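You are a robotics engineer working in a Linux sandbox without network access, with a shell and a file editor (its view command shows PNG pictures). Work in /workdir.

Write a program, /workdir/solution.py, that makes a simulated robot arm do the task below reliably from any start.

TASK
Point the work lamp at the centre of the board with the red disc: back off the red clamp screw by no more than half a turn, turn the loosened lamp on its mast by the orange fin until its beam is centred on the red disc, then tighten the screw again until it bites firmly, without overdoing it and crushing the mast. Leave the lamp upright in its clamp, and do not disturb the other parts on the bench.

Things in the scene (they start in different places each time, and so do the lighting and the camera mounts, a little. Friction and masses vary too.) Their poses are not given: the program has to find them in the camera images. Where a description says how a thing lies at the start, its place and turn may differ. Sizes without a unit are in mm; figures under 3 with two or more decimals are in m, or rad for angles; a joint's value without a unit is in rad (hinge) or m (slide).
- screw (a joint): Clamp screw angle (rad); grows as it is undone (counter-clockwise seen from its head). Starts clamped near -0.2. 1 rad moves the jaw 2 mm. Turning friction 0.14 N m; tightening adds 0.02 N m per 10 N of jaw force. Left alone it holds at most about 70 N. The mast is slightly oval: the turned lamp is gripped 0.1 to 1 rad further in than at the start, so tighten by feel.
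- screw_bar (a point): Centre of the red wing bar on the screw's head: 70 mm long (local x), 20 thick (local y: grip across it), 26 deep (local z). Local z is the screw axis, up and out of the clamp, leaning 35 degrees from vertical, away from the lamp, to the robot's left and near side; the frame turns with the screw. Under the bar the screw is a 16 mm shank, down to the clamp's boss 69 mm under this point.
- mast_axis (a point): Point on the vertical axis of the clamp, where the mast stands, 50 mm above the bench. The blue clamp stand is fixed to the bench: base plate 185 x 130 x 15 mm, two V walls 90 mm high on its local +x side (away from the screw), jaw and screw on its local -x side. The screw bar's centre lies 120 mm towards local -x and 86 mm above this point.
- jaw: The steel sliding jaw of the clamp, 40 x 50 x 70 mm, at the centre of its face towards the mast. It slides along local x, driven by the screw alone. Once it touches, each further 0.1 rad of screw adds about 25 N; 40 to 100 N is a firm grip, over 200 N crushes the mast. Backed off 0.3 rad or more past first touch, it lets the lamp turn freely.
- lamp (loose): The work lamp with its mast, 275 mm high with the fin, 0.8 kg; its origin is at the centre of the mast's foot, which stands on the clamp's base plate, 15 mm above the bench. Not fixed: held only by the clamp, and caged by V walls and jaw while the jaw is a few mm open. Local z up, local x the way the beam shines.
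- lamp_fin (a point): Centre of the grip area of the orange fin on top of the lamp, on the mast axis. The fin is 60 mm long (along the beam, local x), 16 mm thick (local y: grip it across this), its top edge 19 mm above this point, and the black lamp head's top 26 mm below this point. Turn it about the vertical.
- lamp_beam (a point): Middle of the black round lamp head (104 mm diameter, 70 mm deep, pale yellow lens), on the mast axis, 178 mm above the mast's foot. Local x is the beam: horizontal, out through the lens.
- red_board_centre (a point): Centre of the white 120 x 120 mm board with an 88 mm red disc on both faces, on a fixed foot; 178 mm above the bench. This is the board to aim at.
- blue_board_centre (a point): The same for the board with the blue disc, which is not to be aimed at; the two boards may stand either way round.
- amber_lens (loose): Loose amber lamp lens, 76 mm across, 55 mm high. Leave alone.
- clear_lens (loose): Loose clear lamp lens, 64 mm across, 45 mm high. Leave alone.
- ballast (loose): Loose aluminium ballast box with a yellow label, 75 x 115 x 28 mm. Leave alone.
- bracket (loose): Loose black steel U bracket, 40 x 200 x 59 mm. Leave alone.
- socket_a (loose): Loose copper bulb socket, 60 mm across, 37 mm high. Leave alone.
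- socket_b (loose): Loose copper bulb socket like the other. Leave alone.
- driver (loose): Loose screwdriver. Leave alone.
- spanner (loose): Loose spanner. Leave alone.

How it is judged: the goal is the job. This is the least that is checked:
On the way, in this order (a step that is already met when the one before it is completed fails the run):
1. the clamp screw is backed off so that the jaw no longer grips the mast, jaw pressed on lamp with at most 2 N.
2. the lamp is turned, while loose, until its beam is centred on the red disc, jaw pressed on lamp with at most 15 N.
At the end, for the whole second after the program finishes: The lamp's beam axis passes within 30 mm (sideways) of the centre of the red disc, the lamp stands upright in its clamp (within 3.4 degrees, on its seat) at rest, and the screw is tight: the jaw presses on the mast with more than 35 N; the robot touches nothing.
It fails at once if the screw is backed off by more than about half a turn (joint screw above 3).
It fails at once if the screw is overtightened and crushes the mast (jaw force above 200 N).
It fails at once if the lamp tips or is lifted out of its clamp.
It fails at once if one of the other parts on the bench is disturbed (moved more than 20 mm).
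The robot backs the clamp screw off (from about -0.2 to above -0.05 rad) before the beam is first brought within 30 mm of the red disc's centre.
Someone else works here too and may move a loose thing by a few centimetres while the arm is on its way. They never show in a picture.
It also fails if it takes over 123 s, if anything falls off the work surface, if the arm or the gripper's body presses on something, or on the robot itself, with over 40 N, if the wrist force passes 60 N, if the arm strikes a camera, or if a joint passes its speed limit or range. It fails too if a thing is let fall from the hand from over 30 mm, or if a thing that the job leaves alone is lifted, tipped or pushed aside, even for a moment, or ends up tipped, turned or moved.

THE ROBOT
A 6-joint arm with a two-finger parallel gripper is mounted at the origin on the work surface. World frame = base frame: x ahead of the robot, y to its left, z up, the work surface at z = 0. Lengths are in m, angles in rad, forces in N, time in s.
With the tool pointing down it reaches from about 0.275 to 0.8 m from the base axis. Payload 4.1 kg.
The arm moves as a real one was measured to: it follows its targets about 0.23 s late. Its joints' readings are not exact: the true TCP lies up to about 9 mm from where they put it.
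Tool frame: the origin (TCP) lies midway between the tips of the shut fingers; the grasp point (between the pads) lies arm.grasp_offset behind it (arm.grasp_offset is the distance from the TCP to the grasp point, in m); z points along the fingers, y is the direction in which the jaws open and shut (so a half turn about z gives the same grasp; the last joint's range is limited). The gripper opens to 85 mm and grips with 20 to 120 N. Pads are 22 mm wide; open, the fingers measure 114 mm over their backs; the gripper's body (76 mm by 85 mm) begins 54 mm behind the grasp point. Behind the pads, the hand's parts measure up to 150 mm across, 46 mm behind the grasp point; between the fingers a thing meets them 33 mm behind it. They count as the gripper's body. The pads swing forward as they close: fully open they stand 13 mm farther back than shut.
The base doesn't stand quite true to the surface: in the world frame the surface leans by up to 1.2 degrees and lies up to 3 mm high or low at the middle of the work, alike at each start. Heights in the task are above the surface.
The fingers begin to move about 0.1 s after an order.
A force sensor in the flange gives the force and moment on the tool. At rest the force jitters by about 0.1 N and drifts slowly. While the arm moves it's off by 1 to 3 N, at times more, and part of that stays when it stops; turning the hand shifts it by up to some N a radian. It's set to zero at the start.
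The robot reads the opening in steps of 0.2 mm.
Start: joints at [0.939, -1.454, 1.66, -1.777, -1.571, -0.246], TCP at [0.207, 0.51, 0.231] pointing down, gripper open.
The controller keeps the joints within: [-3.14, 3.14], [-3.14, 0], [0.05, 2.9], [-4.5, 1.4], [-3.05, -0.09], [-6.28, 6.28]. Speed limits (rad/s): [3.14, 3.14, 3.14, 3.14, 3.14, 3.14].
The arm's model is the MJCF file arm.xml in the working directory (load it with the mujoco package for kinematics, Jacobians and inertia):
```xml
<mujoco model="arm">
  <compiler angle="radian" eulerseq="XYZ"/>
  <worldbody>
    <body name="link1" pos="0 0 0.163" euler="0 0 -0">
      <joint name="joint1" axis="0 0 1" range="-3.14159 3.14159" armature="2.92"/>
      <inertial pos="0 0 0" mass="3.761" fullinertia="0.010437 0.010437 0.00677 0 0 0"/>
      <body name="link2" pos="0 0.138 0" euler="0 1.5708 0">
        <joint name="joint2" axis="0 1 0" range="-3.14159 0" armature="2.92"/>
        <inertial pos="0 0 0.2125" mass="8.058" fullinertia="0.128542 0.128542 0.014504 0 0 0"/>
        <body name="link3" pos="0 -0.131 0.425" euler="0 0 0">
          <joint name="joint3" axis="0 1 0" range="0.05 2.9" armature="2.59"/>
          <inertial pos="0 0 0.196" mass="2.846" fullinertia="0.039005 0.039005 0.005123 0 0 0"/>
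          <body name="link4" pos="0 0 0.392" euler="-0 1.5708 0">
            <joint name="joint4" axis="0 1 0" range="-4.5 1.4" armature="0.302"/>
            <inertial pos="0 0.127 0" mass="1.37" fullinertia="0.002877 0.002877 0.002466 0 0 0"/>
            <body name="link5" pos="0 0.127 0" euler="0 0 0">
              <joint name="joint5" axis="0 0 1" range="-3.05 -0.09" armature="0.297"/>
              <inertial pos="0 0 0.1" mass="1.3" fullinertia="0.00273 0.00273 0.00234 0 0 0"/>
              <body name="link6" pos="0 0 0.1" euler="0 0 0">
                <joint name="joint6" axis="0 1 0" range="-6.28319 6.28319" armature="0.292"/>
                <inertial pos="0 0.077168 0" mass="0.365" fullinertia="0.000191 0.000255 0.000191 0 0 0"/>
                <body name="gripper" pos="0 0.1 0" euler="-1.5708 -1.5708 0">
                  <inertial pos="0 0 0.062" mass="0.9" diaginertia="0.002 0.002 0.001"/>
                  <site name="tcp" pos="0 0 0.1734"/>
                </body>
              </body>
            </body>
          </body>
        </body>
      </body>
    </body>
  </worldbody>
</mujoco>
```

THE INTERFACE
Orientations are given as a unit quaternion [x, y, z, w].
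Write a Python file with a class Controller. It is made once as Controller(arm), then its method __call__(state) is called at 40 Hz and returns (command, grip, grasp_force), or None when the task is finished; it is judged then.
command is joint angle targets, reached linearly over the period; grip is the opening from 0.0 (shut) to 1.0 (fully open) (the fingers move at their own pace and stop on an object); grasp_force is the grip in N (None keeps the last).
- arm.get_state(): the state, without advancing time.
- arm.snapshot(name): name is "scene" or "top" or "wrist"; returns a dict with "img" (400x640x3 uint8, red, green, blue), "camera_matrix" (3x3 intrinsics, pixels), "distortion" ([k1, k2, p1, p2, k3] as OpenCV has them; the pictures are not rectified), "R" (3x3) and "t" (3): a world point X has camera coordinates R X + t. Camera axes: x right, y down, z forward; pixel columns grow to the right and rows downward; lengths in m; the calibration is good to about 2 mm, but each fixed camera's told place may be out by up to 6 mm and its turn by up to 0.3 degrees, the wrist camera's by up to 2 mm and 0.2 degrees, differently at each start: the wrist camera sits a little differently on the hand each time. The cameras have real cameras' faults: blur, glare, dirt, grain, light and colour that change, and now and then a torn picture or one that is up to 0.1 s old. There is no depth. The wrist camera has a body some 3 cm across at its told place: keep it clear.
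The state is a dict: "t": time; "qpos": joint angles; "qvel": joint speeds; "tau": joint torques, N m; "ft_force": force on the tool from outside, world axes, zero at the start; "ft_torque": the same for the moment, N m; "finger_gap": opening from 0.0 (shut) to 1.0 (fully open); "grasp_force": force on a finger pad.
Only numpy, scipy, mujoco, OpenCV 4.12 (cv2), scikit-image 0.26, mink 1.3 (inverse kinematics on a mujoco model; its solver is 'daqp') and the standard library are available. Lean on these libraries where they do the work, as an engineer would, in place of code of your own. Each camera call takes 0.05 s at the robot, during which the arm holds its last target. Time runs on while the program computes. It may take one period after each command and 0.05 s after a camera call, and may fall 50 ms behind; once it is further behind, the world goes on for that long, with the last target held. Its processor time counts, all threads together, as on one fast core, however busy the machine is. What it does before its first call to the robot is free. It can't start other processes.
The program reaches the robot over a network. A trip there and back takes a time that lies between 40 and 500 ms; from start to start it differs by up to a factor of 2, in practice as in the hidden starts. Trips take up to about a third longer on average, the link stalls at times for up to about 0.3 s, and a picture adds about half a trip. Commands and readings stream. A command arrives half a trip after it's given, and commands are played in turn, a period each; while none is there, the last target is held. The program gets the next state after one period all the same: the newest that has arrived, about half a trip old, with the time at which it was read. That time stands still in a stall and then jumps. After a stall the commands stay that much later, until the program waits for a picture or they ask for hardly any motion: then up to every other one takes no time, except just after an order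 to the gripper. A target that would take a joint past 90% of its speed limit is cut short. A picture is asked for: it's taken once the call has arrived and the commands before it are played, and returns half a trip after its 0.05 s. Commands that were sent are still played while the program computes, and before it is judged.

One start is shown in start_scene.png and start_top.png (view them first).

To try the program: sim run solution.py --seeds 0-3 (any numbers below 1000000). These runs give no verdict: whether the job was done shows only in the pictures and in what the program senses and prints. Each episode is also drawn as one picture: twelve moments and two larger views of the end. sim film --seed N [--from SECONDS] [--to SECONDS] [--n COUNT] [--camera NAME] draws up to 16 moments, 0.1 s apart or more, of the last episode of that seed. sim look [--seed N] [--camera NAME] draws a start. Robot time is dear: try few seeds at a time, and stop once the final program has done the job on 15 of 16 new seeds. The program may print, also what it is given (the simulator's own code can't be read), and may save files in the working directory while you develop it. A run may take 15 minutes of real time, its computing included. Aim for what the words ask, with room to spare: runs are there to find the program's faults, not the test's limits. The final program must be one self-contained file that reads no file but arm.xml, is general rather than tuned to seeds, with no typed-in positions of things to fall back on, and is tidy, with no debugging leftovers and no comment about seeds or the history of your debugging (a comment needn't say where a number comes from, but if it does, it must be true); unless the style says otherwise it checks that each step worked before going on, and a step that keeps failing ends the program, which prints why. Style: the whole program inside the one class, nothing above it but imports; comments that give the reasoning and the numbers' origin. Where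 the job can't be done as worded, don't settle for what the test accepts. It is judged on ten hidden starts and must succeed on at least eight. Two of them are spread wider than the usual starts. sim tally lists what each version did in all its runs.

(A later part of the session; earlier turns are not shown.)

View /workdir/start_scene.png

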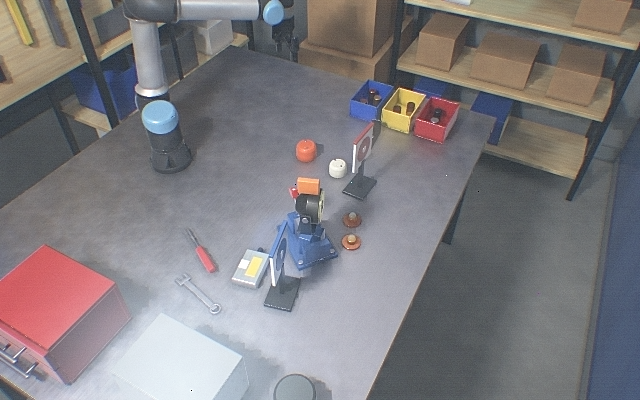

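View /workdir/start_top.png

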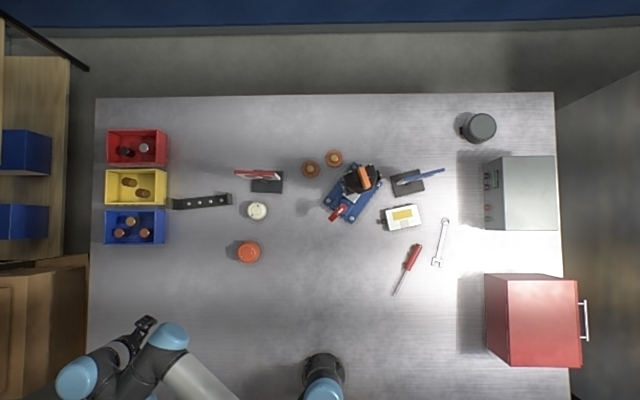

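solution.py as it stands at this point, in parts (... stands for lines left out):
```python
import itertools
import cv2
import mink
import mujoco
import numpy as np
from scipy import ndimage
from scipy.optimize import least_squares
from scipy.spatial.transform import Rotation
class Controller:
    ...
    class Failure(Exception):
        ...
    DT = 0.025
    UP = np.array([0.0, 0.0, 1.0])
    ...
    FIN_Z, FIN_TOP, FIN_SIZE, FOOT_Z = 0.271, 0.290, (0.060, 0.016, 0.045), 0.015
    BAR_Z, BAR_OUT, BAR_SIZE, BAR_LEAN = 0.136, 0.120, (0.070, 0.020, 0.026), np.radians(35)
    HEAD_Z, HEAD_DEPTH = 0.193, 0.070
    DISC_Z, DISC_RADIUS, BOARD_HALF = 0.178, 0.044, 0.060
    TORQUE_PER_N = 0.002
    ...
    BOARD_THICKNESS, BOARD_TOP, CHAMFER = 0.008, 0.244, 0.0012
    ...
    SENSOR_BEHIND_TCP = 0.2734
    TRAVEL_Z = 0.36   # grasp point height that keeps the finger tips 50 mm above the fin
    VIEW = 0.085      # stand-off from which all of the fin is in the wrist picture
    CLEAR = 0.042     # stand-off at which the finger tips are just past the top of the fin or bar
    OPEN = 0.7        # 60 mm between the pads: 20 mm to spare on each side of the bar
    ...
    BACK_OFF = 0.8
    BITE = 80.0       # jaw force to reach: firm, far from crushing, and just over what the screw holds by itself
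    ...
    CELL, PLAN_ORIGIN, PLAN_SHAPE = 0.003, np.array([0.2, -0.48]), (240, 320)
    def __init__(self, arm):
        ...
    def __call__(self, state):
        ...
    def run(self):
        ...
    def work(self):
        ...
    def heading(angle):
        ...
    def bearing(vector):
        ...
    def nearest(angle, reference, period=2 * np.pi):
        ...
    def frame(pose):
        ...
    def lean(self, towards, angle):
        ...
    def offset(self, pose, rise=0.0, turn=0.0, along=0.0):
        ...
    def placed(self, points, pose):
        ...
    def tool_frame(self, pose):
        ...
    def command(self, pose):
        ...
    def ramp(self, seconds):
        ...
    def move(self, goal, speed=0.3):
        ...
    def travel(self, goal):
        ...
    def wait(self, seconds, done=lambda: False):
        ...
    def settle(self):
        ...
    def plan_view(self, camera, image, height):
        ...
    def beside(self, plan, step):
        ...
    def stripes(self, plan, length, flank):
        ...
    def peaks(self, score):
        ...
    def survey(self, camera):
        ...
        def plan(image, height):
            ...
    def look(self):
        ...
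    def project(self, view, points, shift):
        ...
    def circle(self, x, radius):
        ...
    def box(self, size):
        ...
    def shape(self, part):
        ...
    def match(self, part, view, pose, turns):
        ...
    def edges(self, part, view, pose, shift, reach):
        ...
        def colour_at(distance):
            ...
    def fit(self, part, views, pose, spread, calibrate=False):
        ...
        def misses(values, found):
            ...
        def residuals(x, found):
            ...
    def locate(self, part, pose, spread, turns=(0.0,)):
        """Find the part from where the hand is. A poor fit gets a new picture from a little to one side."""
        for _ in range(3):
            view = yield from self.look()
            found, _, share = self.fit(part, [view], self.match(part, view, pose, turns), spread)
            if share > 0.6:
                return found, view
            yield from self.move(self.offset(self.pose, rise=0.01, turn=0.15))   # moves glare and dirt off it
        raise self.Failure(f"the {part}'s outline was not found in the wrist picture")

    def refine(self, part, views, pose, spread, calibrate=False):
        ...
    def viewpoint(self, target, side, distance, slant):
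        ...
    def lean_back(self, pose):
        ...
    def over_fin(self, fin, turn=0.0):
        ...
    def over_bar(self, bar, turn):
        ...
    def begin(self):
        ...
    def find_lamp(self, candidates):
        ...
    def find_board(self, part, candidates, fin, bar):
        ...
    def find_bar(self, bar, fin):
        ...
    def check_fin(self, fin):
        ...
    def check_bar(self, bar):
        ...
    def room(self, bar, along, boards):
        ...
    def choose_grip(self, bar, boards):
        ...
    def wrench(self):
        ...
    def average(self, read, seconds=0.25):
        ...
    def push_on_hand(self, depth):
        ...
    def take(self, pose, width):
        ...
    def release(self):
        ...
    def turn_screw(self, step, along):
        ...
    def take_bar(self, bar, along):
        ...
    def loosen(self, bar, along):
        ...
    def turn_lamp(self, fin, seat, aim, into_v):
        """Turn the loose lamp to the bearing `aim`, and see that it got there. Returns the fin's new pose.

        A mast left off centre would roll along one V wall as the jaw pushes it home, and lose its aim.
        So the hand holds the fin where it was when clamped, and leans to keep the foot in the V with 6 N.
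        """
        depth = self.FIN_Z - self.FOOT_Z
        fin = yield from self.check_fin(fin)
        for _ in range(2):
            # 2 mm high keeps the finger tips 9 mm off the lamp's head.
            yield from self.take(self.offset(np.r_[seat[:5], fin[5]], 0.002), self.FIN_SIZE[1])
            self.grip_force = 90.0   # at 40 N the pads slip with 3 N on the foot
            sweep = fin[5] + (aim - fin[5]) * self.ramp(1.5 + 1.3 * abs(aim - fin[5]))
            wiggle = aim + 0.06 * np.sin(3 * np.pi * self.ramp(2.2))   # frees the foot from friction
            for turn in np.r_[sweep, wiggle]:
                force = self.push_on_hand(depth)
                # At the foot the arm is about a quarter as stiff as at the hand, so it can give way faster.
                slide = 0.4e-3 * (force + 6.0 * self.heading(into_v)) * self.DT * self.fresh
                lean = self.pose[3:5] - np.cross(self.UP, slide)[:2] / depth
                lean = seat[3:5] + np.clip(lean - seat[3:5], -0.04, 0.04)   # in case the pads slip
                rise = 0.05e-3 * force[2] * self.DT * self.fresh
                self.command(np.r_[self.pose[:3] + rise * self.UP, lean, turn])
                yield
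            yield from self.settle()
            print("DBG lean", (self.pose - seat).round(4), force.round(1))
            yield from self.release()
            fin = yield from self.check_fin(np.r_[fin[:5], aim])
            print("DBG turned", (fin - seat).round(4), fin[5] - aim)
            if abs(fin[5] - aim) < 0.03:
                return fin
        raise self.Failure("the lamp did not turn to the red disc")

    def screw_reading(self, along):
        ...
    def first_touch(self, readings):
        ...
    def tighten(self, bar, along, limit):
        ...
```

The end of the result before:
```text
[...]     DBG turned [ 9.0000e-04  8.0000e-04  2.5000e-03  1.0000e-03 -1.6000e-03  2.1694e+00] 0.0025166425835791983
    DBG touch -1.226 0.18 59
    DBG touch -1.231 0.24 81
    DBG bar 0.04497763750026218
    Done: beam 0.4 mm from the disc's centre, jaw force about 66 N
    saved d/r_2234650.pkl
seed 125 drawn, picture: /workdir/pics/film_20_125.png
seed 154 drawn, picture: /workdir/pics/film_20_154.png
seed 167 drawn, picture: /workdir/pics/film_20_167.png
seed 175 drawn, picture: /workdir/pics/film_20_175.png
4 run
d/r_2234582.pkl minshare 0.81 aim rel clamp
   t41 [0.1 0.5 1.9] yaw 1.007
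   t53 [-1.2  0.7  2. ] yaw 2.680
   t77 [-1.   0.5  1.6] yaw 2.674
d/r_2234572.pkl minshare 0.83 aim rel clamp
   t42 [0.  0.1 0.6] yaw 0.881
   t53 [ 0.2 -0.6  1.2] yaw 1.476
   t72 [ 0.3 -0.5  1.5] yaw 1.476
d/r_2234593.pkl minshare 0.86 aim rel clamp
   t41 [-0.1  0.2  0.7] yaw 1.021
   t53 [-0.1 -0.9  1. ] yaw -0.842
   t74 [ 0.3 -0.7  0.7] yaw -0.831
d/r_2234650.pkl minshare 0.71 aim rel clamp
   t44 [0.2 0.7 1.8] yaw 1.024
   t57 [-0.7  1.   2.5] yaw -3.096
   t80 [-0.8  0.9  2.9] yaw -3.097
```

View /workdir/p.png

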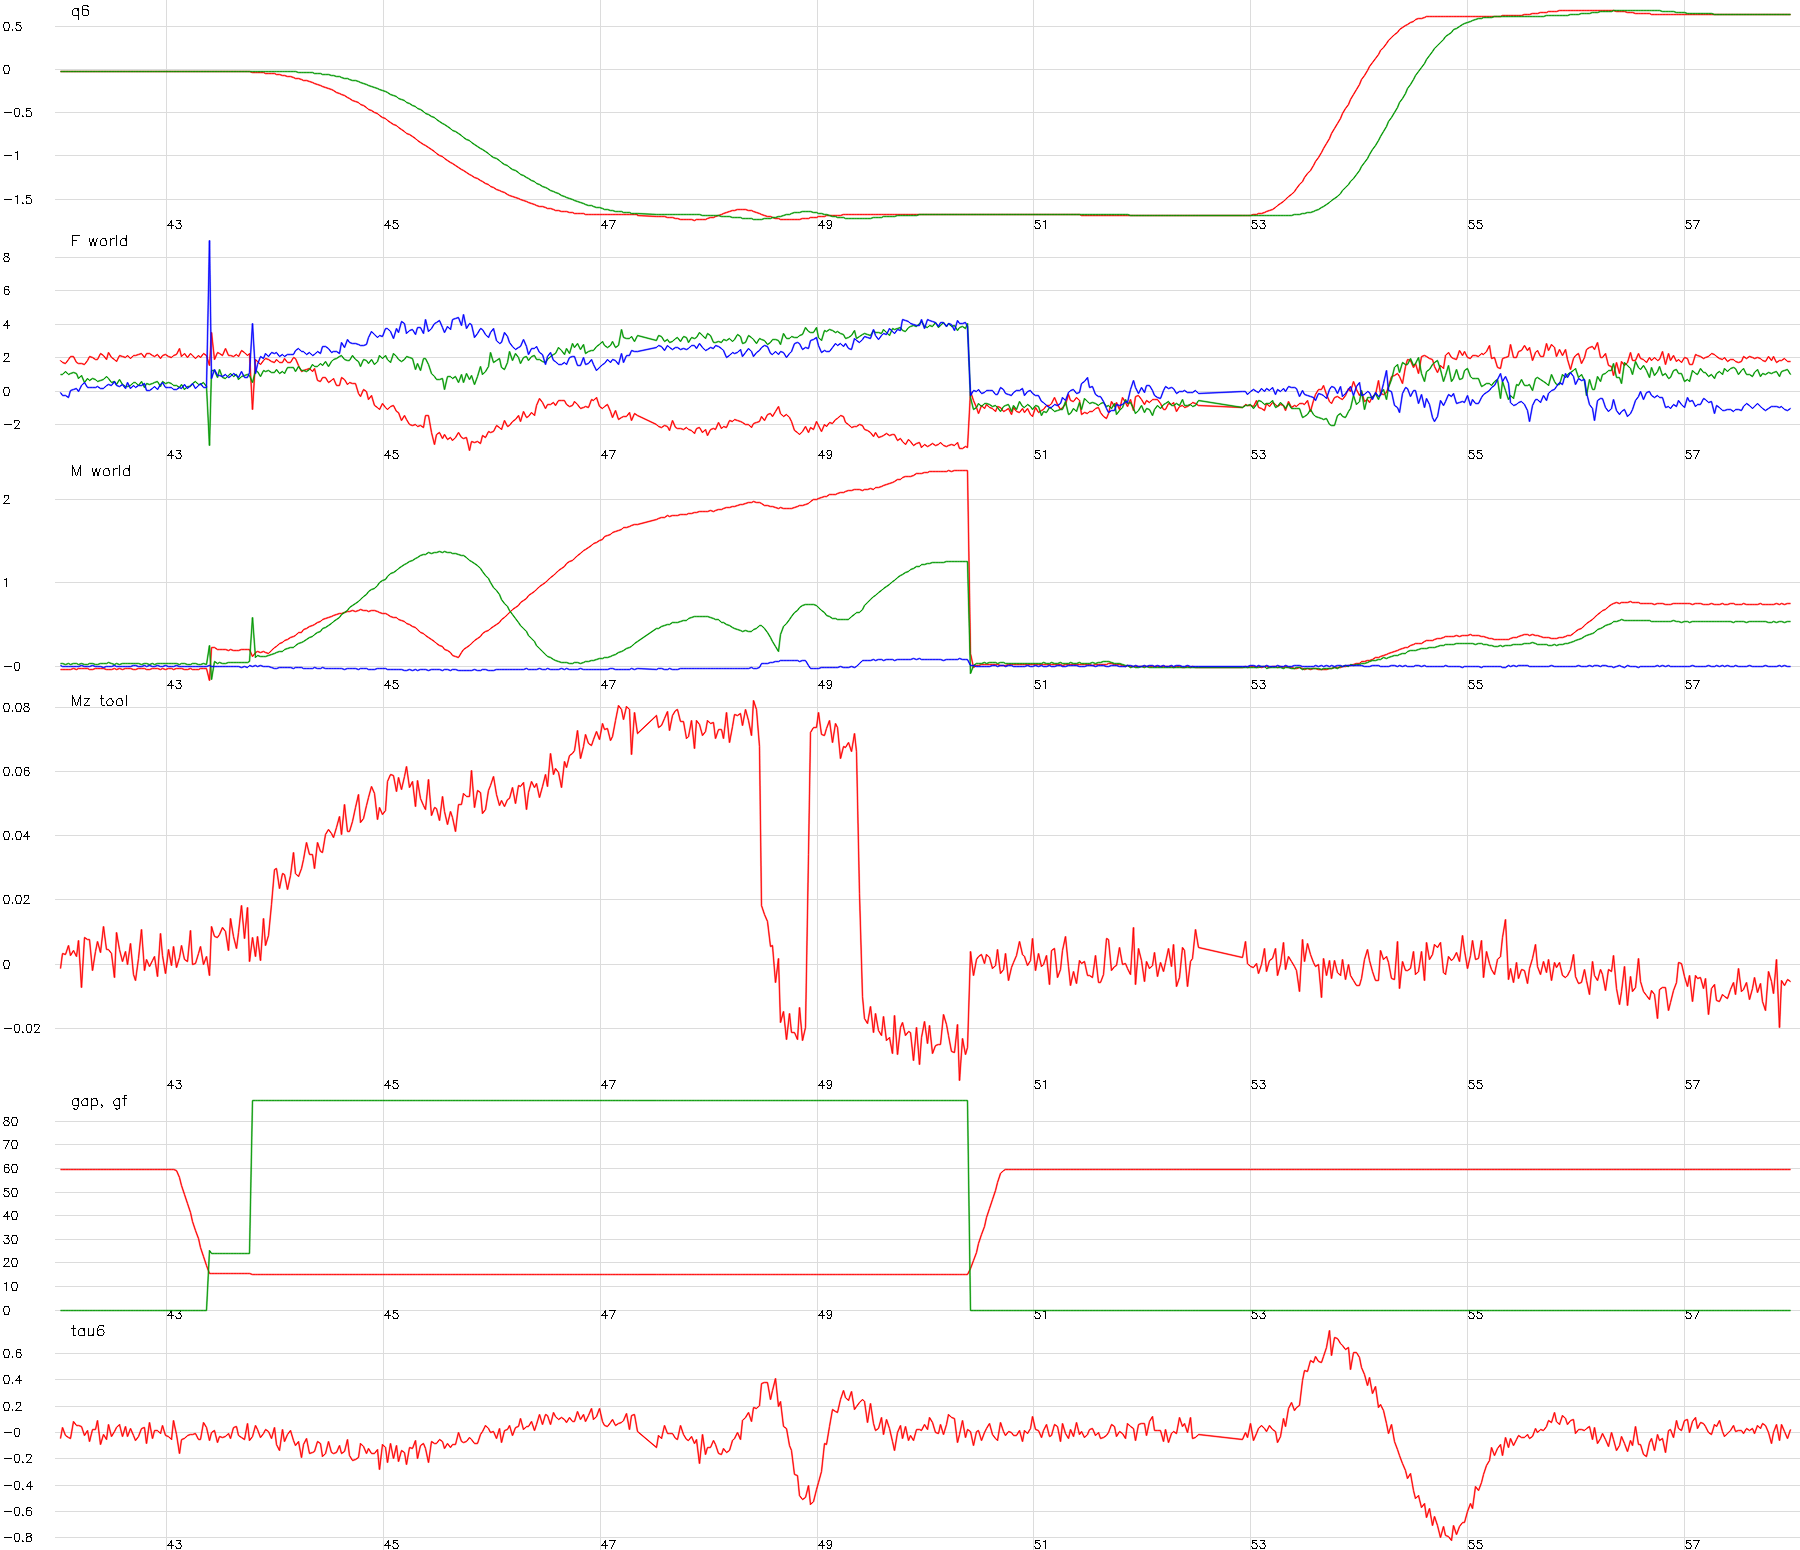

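```bash
cd /workdir; sed -i '/print("DBG/d; s/-0.04, 0.04)   # in case/-0.05, 0.05)   # in case/; s/if share > 0.6:/if share > 0.55:/' solution.py; grep -n DBG solution.py; awk 'length>120' solution.py; sed -n '1,125p;395,640p' solution.py
```

```text
            return [((self.project(view, self.placed(points, values[:6]), values[6:9]) - pixels) * normals).sum(1) + values[9]
import itertools

import cv2
import mink
import mujoco
import numpy as np
from scipy import ndimage
from scipy.optimize import least_squares
from scipy.spatial.transform import Rotation


class Controller:
    """Loosens the clamp screw, aims the lamp at the red disc and tightens again by feel.

    The top camera gives rough places. The wrist camera then fits each part's known outline from
    close by; its pose comes from the joint readings, so their error largely cancels.

    The job is a generator that yields once per control period. Poses of the hand and of parts are
    6-vectors: position, lean of the up axis (x and y of a rotation vector), turn about that axis.
    The hand's position is its grasp point, and its turn is 0 with the camera towards +x.
    Units are m, rad, N and s.
    """

    class Failure(Exception):
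        """A step did not work; the message says why."""

    DT = 0.025
    UP = np.array([0.0, 0.0, 1.0])

    # From the task text.
    FIN_Z, FIN_TOP, FIN_SIZE, FOOT_Z = 0.271, 0.290, (0.060, 0.016, 0.045), 0.015
    BAR_Z, BAR_OUT, BAR_SIZE, BAR_LEAN = 0.136, 0.120, (0.070, 0.020, 0.026), np.radians(35)
    HEAD_Z, HEAD_DEPTH = 0.193, 0.070
    DISC_Z, DISC_RADIUS, BOARD_HALF = 0.178, 0.044, 0.060
    TORQUE_PER_N = 0.002

    # Estimated from wrist pictures: the board's thickness, the top of its coloured cap, the parts' edges.
    BOARD_THICKNESS, BOARD_TOP, CHAMFER = 0.008, 0.244, 0.0012
    # Comparison with the joint torques puts the sensor's moments about link 6's origin, this far behind the TCP.
    SENSOR_BEHIND_TCP = 0.2734

    TRAVEL_Z = 0.36   # grasp point height that keeps the finger tips 50 mm above the fin
    VIEW = 0.085      # stand-off from which all of the fin is in the wrist picture
    CLEAR = 0.042     # stand-off at which the finger tips are just past the top of the fin or bar
    OPEN = 0.7        # 60 mm between the pads: 20 mm to spare on each side of the bar

    # The screw starts 0.2 past first touch and frees the lamp 0.3 beyond it. This leaves 0.3 to
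    # spare, is a quarter of the half turn allowed, and gives the mast little room to wander.
    BACK_OFF = 0.8
    BITE = 80.0       # jaw force to reach: firm, far from crushing, and just over what the screw holds by itself

    # Plan views cover the work area in front of the robot, in cells about one top-camera pixel wide.
    CELL, PLAN_ORIGIN, PLAN_SHAPE = 0.003, np.array([0.2, -0.48]), (240, 320)

    def __init__(self, arm):
        self.arm = arm
        cv2.setNumThreads(1)
        model = mujoco.MjModel.from_xml_path("arm.xml")
        self.config = mink.Configuration(model)
        self.reach = mink.FrameTask("tcp", "site", position_cost=1.0, orientation_cost=0.5)
        self.limits = [mink.ConfigurationLimit(model)]
        self.state, self.fresh = None, False
        self.q = self.pose = None            # the last command, as joints and as hand pose
        self.grip, self.grip_force = 1.0, 20.0
        self.unloaded = np.zeros(6)          # force and moment read just before the fingers closed
        self.mount = None                    # wrist camera: place in the tool frame, pitch
        self.camera_shift = np.zeros(3)      # fitted error of that place, in camera axes
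        self.job = self.run()

    def __call__(self, state):
        self.fresh = self.state is None or state["t"] > self.state["t"]   # false while the link stalls
        self.state = state
        try:
            next(self.job)
        except StopIteration:
            return None
        return self.q.copy(), self.grip, self.grip_force

    # ---------------------------------------------------------------- the job

    def run(self):
        try:
            yield from self.work()
        except self.Failure as failure:
            print(f"Stopped: {failure}")
            if self.grip == 0.0:
                yield from self.release()

    def work(self):
        lamps, red_boards, blue_boards = yield from self.begin()
        seat, bearing = yield from self.find_lamp(lamps)
        bar = np.r_[(seat[:3] + self.BAR_OUT * self.heading(bearing))[:2], self.BAR_Z,
                    self.lean(bearing, self.BAR_LEAN), bearing - np.pi]
        red = yield from self.find_board("red disc", red_boards, seat, bar)
        if red is None:
            raise self.Failure("the red disc was not found")
        # The blue board only matters, and is only measured, if it may be in the hand's way at the screw.
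        in_the_way = [board for board in blue_boards[:2] if self.room(bar, 0.0, [board]) < 0.04]
        blue = yield from self.find_board("blue disc", in_the_way, seat, bar)
        bar = yield from self.find_bar(bar, seat)
        along = self.choose_grip(bar, [red] if blue is None else [red, blue])

        # First touch comes at most 0.8 past the screw's start, and 0.4 more would be 100 N.
        limit = bar[5] - 0.8 - 0.4
        fin = seat
        aim = self.nearest(self.bearing(red - seat), seat[5])
        while True:
            started = self.state["t"]
            bar = yield from self.loosen(bar, along)
            fin = yield from self.turn_lamp(fin, seat, aim, self.bearing(seat - bar))
            bar, jaw_force = yield from self.tighten(bar, along, limit)
            fin = yield from self.check_fin(fin)
            miss = abs((red - fin)[:3] @ self.heading(fin[5] + np.pi / 2))
            # Clamping can roll the mast a little. Go round again if that fits in the 123 s allowed.
            if miss < 0.012 or 2 * self.state["t"] - started > 120:
                break
            print(f"The beam is {miss * 1000:.0f} mm off after clamping: going round again")
        # The V walls set the mast upright, so a tilted or raised lamp shows as a displaced fin.
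        if np.linalg.norm((fin - seat)[:3]) > 0.008:
            raise self.Failure("the lamp is not back on its seat")
        if miss > 0.025:
            raise self.Failure(f"the beam is still {miss * 1000:.0f} mm off the disc's centre")
        print(f"Done: beam {miss * 1000:.1f} mm from the disc's centre, jaw force about {jaw_force:.0f} N")

    # ---------------------------------------------------------------- geometry
            yield from self.move(self.offset(self.pose, rise=0.01, turn=0.15))   # moves glare and dirt off it
        raise self.Failure(f"the {part}'s outline was not found in the wrist picture")

    def refine(self, part, views, pose, spread, calibrate=False):
        pose, self.camera_shift, share = self.fit(part, views, pose, spread, calibrate)
        if share < 0.5:
            raise self.Failure(f"the views of the {part} disagree")
        return pose

    def viewpoint(self, target, side, distance, slant):
        """Hand pose from which the camera sees the target from one side, `slant` off the vertical."""
        camera, pitch = self.mount
        pose = np.r_[0, 0, 0, self.lean(side, slant - pitch), side]
        eye = target[:3] + distance * (np.sin(slant) * self.heading(side) + np.cos(slant) * self.UP)
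        pose[:3] = eye - self.tool_frame(pose) @ camera
        return pose

    def lean_back(self, pose):
        """Near the end of the arm's reach, the lean that keeps the wrist (0.35 above a part) in range."""
        return self.lean(self.bearing(pose), min(0.0, 0.74 - np.linalg.norm(pose[:2])) / 0.35)

    def over_fin(self, fin, turn=0.0):
        """Viewing pose above the fin."""
        return self.offset(np.r_[fin[:3], self.lean_back(fin), fin[5]], self.VIEW, turn)

    def over_bar(self, bar, turn):
        """Viewing pose above the bar, more upright than the screw and with the finger tips above the boards."""
        return self.offset(np.r_[bar[:3], 0.45 * bar[3:5] + self.lean_back(bar), turn], 0.155)

    # ---------------------------------------------------------------- finding the parts

    def begin(self):
        """Take up the arm's start pose (pointing down), read the camera's mount and survey the bench."""
        self.q = np.array(self.state["qpos"])
        self.config.update(self.q)
        tool = self.config.get_transform_frame_to_world("tcp", "site")
        rotation = tool.rotation().as_matrix()
        self.pose = np.r_[tool.translation() + self.arm.grasp_offset * self.UP, 0, 0, self.bearing(rotation[:, 0])]
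        wrist = self.arm.snapshot("wrist")
        self.mount = (rotation.T @ (-wrist["R"].T @ wrist["t"] - self.pose[:3]),
                      np.arccos(wrist["R"][2] @ rotation[:, 2]))
        pictures = [self.arm.snapshot("top") for _ in range(3)]   # the median drops grain and a torn picture
        yield from self.move(np.r_[self.pose[:2], self.TRAVEL_Z, self.pose[3:]])
        return self.survey(dict(pictures[0], img=np.median([p["img"] for p in pictures], axis=0)))

    def find_lamp(self, candidates):
        """The clamped fin's pose, turned the way the beam shines, and the rough bearing of the screw."""
        spread = (0.02, 0.006, 0.012, 0.3)
        for fin, bearing in candidates:
            fin[5] = self.nearest(fin[5], self.bearing(fin), np.pi)
            try:
                yield from self.travel(self.over_fin(fin))
                fin, view = yield from self.locate("fin", fin, spread, np.linspace(-0.4, 0.4, 7))
                break
            except self.Failure as failure:
                print(f"No lamp at {fin[:2].round(2)}: {failure}")
        else:
            raise self.Failure("the lamp was not found")
        views = [view]
        for pose in (self.over_fin(fin, np.pi / 2), self.over_fin(fin, np.pi),
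                     self.viewpoint(fin, fin[5] + np.pi, 0.28, 0.7)):
            yield from self.move(pose)
            views.append((yield from self.locate("fin", fin, spread))[1])
        fin = self.refine("fin", views, fin * [1, 1, 1, 0, 0, 1], spread, calibrate=True)

        # The fin is the same at both ends. The last view faces the head's near end: lens or black back?
        # Against the rest of the picture the lens measures about 0.12 yellower, the back under 0.03.
        face = self.circle(-self.HEAD_DEPTH / 2, 0.03) + self.UP * (self.HEAD_Z - self.FIN_Z)
        pixels = self.project(views[-1], self.placed(face, fin), self.camera_shift)
        yellow = views[-1]["yellow"]
        if np.median(ndimage.map_coordinates(yellow, pixels.T[::-1], order=1)) - np.median(yellow) > 0.07:
            fin[5] = self.nearest(fin[5] + np.pi, 0.0)
        return fin, bearing

    def find_board(self, part, candidates, fin, bar):
        """Pose of the first candidate that shows the disc on its face towards the robot, or None."""
        spread = (0.03, 0.006, 0.012, 0.3)
        for disc in candidates:
            if np.linalg.norm((disc - fin)[:2]) < 0.11 or np.linalg.norm((disc - bar)[:2]) < 0.06:
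                continue   # part of the lamp or its clamp
            home = self.bearing(disc) + np.pi
            disc[5] = self.nearest(disc[5], home, np.pi)
            side = np.clip(home, disc[5] - 0.5, disc[5] + 0.5)   # near the face's normal, yet within reach
            views = []
            try:
                for swing in (0.25, -0.25):
                    yield from self.travel(self.viewpoint(disc, side + swing, 0.37, 0.75))
                    disc, view = yield from self.locate(part, disc, spread, (-0.15, 0.0, 0.15))
                    views.append(view)
                return self.refine(part, views, disc, spread)
            except self.Failure as failure:
                print(f"No {part} at {disc[:2].round(2)}: {failure}")
        return None

    def find_bar(self, bar, fin):
        """The screw bar's pose, turned so that the camera is on the lamp's side, high above the clutter."""
        spread = (0.02, 0.008, 0.012, 0.3)
        inwards, views = bar[5], []
        for turn in (0.0, 0.7, -0.7):
            yield from self.travel(self.over_bar(bar, inwards + turn))
            bar, view = yield from self.locate("bar", bar, spread, (0.0,) if views else np.linspace(-1.5, 1.5, 21))
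            views.append(view)
            bar[3:5] = self.lean(self.bearing(bar - fin), self.BAR_LEAN) + fin[3:5]   # the bench leans too
        bar = self.refine("bar", views, bar, spread)
        if abs(np.linalg.norm((bar - fin)[:2]) - self.BAR_OUT) > 0.015:
            raise self.Failure("the red bar is not where the clamp's screw should be")
        return bar

    def check_fin(self, fin):
        yield from self.travel(self.over_fin(fin))
        return (yield from self.locate("fin", fin, (0.005, 0.003, 0.005, 0.3), np.linspace(-0.2, 0.2, 5)))[0]

    def check_bar(self, bar):
        """The bar's pose with its turn measured anew; nothing else about it can change."""
        yield from self.move(self.over_bar(bar, bar[5]))
        found, _ = yield from self.locate("bar", bar, (0.005, 0.003, 0.002, 0.3), np.linspace(-0.9, 0.9, 13))
        return np.r_[bar[:5], found[5]]

    def room(self, bar, along, boards):
        """Least gap between the hand and a board, coming to the bar and over the turns the screw may need."""
        face = np.array([(0.0, y, z) for y in np.linspace(-self.BOARD_HALF, self.BOARD_HALF, 13)
                         for z in np.linspace(-self.BOARD_HALF, self.BOARD_TOP - self.DISC_Z, 13)])
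        points = np.vstack([self.placed(face, board) for board in boards])
        gaps = []
        for turn in np.linspace(-1.1, self.BACK_OFF, 8):
            grasp = self.offset(bar, turn=turn, along=along)
            near = self.offset(grasp, self.CLEAR)
            for hand in (grasp, near, (near + self.over_bar(bar, grasp[5])) / 2):
                local = (points - hand[:3]) @ self.frame(hand)
                # Two boxes from the task's sizes: the body with the wrist behind it, and the part-open fingers.
                for middle, half in ((0.154, (0.038, 0.043, 0.1)), (0.025, (0.018, 0.068, 0.045))):
                    outside = np.maximum(np.abs(local - middle * self.UP) - half, 0)
                    gaps.append(np.linalg.norm(outside, axis=1).min())
        return min(gaps) - self.BOARD_THICKNESS / 2

    def choose_grip(self, bar, boards):
        """How far along the bar to grip: in the middle, unless that leaves under 12 mm to a board."""
        options = (0.0, 0.014, -0.014, 0.027, -0.027)   # at 27 mm most of a pad is still on the bar
        rooms = [self.room(bar, along, boards) for along in options]
        best = int(np.argmax(np.minimum(rooms, 0.012)))
        if rooms[best] < -0.003:   # the boxes' corners overstate the hand, so a graze is let through
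            raise self.Failure("a board stands too close to the screw for the gripper to fit")
        return options[best]

    # ---------------------------------------------------------------- handling

    def wrench(self):
        return np.r_[self.state["ft_force"], self.state["ft_torque"]]

    def average(self, read, seconds=0.25):
        readings = []
        for _ in self.wait(seconds):
            readings.append(read())
            yield
        return np.mean(readings, axis=0)

    def push_on_hand(self, depth):
        """The force on the held part, taken to act `depth` beyond the grasp point.

        Across the hand it is worked out from the moment, which drifts far less than the force as the
        hand turns. Along the hand the force reading is used, less the 3 N it may be off by.
        """
        load, up = self.wrench() - self.unloaded, self.frame(self.pose)[:, 2]
        lever = self.SENSOR_BEHIND_TCP - self.arm.grasp_offset + depth
        axial = load[:3] @ up
        force = np.cross(up, load[3:]) / lever + (axial - np.clip(axial, -3, 3)) * up
        if np.linalg.norm(force) > 35:
            raise self.Failure("the hand is being pushed too hard")
        return force

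    def take(self, pose, width):
        """From the viewing pose, close on a part of this width, with the gripper's least force."""
        self.grip = self.OPEN
        yield from self.move(self.offset(pose, self.CLEAR), speed=0.15)
        yield from self.move(pose, speed=0.08)
        yield from self.settle()
        self.unloaded = yield from self.average(self.wrench)
        self.grip, self.grip_force = 0.0, 20.0
        yield from self.wait(3.0, lambda: self.state["grasp_force"] > 14.0)
        yield from self.wait(0.15)
        gap = self.state["finger_gap"] * 0.085
        if abs(gap - width) > 0.003:
            raise self.Failure(f"the fingers closed to {gap * 1000:.0f} mm on a part {width * 1000:.0f} mm thick")

    def release(self):
        self.grip = self.OPEN
        yield from self.wait(3.0, lambda: self.state["finger_gap"] > self.OPEN - 0.1)
        yield from self.move(self.offset(self.pose, self.CLEAR), speed=0.12)

    def turn_screw(self, step, along):
        """One period of turning the held bar by `step`, giving way so that no side load builds up.

        The arm measures about 10 N/mm and the loop is some 0.5 s late, so 0.09 mm/s per N is stable.
        """
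        centre = self.offset(self.pose, along=-along)
        centre[:3] += 0.09e-3 * self.push_on_hand(0.0) * self.DT * self.fresh
        self.command(self.offset(centre, turn=step, along=along))
        yield

    def take_bar(self, bar, along):
        """Close gently, let the hand centre itself on the fixed bar, and only then grip firmly."""
        yield from self.take(self.offset(bar, along=along), self.BAR_SIZE[1])
        for _ in self.wait(0.6):
            yield from self.turn_screw(0.0, along)
        self.grip_force = 50.0   # across a 22 mm pad this carries about 1 N m, three times what is needed

    def loosen(self, bar, along):
        """Back the screw off, and see that it turned. Returns the bar's new pose."""
        goal = bar[5] + self.BACK_OFF
        yield from self.travel(self.over_bar(bar, bar[5]))
        for _ in range(2):
            yield from self.take_bar(bar, along)
            for step in np.diff(self.ramp(2.2), prepend=0.0) * (goal - bar[5]):
                yield from self.turn_screw(step, along)
            for _ in self.wait(0.9):
                yield from self.turn_screw(0.0, along)
            bar = self.offset(self.pose, along=-along)   # the hand has found the bar by touch
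            yield from self.release()
            bar = yield from self.check_bar(bar)
            if bar[5] > goal - 0.15:
                return bar
        raise self.Failure("the screw did not back off")

    def turn_lamp(self, fin, seat, aim, into_v):
        """Turn the loose lamp to the bearing `aim`, and see that it got there. Returns the fin's new pose.

        A mast left off centre would roll along one V wall as the jaw pushes it home, and lose its aim.
        So the hand holds the fin where it was when clamped, and leans to keep the foot in the V with 6 N.
        """
        depth = self.FIN_Z - self.FOOT_Z
        fin = yield from self.check_fin(fin)
        for _ in range(2):
            # 2 mm high keeps the finger tips 9 mm off the lamp's head.
            yield from self.take(self.offset(np.r_[seat[:5], fin[5]], 0.002), self.FIN_SIZE[1])
            self.grip_force = 90.0   # at 40 N the pads slip with 3 N on the foot
            sweep = fin[5] + (aim - fin[5]) * self.ramp(1.5 + 1.3 * abs(aim - fin[5]))
            wiggle = aim + 0.06 * np.sin(3 * np.pi * self.ramp(2.2))   # frees the foot from friction
            for turn in np.r_[sweep, wiggle]:
                force = self.push_on_hand(depth)
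                # At the foot the arm is about a quarter as stiff as at the hand, so it can give way faster.
                slide = 0.4e-3 * (force + 6.0 * self.heading(into_v)) * self.DT * self.fresh
                lean = self.pose[3:5] - np.cross(self.UP, slide)[:2] / depth
                lean = seat[3:5] + np.clip(lean - seat[3:5], -0.05, 0.05)   # in case the pads slip
                rise = 0.05e-3 * force[2] * self.DT * self.fresh
                self.command(np.r_[self.pose[:3] + rise * self.UP, lean, turn])
                yield
```

```bash
cd /workdir; python - <<'E'
s=open('solution.py').read()
a='''            return [((self.project(view, self.placed(points, values[:6]), values[6:9]) - pixels) * normals).sum(1) + values[9]
'''
b='''            trial, shift, swell = values[:6], values[6:9], values[9]
            return [((self.project(view, self.placed(points, trial), shift) - pixels) * normals).sum(1) + swell
'''
assert a in s; s=s.replace(a,b)
a='''    def refine(self, part, views, pose, spread, calibrate=False):
'''
s=s.replace(a,a+'''        """Fit the part to several views at once, and check that they agree."""
''')
open('solution.py','w').write(s)
E
sim run solution.py --seeds 1000-1003; sim run solution.py --seeds 1004-1007
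```

```text
seed 1000: ran (76.08 s, 0.5 s of it while the program computed)
  peaks (forces smoothed over 0.04 s; joint_speed as a share of its limit): {'wrist_N': 23.24, 'joint_speed': 0.71}
  printed:
    Done: beam 2.3 mm from the disc's centre, jaw force about 56 N
seed 1001: ran (78.04 s, 0.41 s of it while the program computed)
  peaks (forces smoothed over 0.04 s; joint_speed as a share of its limit): {'wrist_N': 14.63, 'joint_speed': 0.73}
  printed:
    Done: beam 3.3 mm from the disc's centre, jaw force about 62 N
seed 1002: ran (81.96 s, 0.51 s of it while the program computed)
  peaks (forces smoothed over 0.04 s; joint_speed as a share of its limit): {'wrist_N': 27.72, 'joint_speed': 0.72}
  printed:
    Done: beam 0.6 mm from the disc's centre, jaw force about 67 N
seed 1003: ran (76.13 s, 0.48 s of it while the program computed)
  peaks (forces smoothed over 0.04 s; joint_speed as a share of its limit): {'wrist_N': 22.56, 'joint_speed': 0.62}
  printed:
    Done: beam 2.7 mm from the disc's centre, jaw force about 71 N
seed 1000 drawn, picture: /workdir/pics/film_24_1000.png
seed 1001 drawn, picture: /workdir/pics/film_24_1001.png
seed 1002 drawn, picture: /workdir/pics/film_24_1002.png
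seed 1003 drawn, picture: /workdir/pics/film_24_1003.png
4 run
seed 1004: ran (77.45 s, 0.49 s of it while the program computed)
  peaks (forces smoothed over 0.04 s; joint_speed as a share of its limit): {'wrist_N': 17.93, 'joint_speed': 0.7}
  printed:
    Done: beam 1.6 mm from the disc's centre, jaw force about 66 N
seed 1005: ran (17.52 s, 0.47 s of it while the program computed)
  peaks (forces smoothed over 0.04 s; joint_speed as a share of its limit): {'wrist_N': 1.54, 'joint_speed': 0.59}
  printed:
    Stopped: the fin's outline was not found in the wrist picture
seed 1006: ran (77.91 s, 0.5 s of it while the program computed)
  peaks (forces smoothed over 0.04 s; joint_speed as a share of its limit): {'wrist_N': 16.21, 'joint_speed': 0.68}
  printed:
    Stopped: the lamp is not back on its seat
seed 1007: ran (83.28 s, 0.51 s of it while the program computed)
  peaks (forces smoothed over 0.04 s; joint_speed as a share of its limit): {'wrist_N': 15.95, 'joint_speed': 0.73}
  printed:
    Done: beam 2.5 mm from the disc's centre, jaw force about 53 N
seed 1004 drawn, picture: /workdir/pics/film_28_1004.png
seed 1005 drawn, picture: /workdir/pics/film_28_1005.png
seed 1006 drawn, picture: /workdir/pics/film_28_1006.png
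seed 1007 drawn, picture: /workdir/pics/film_28_1007.png
4 run
```

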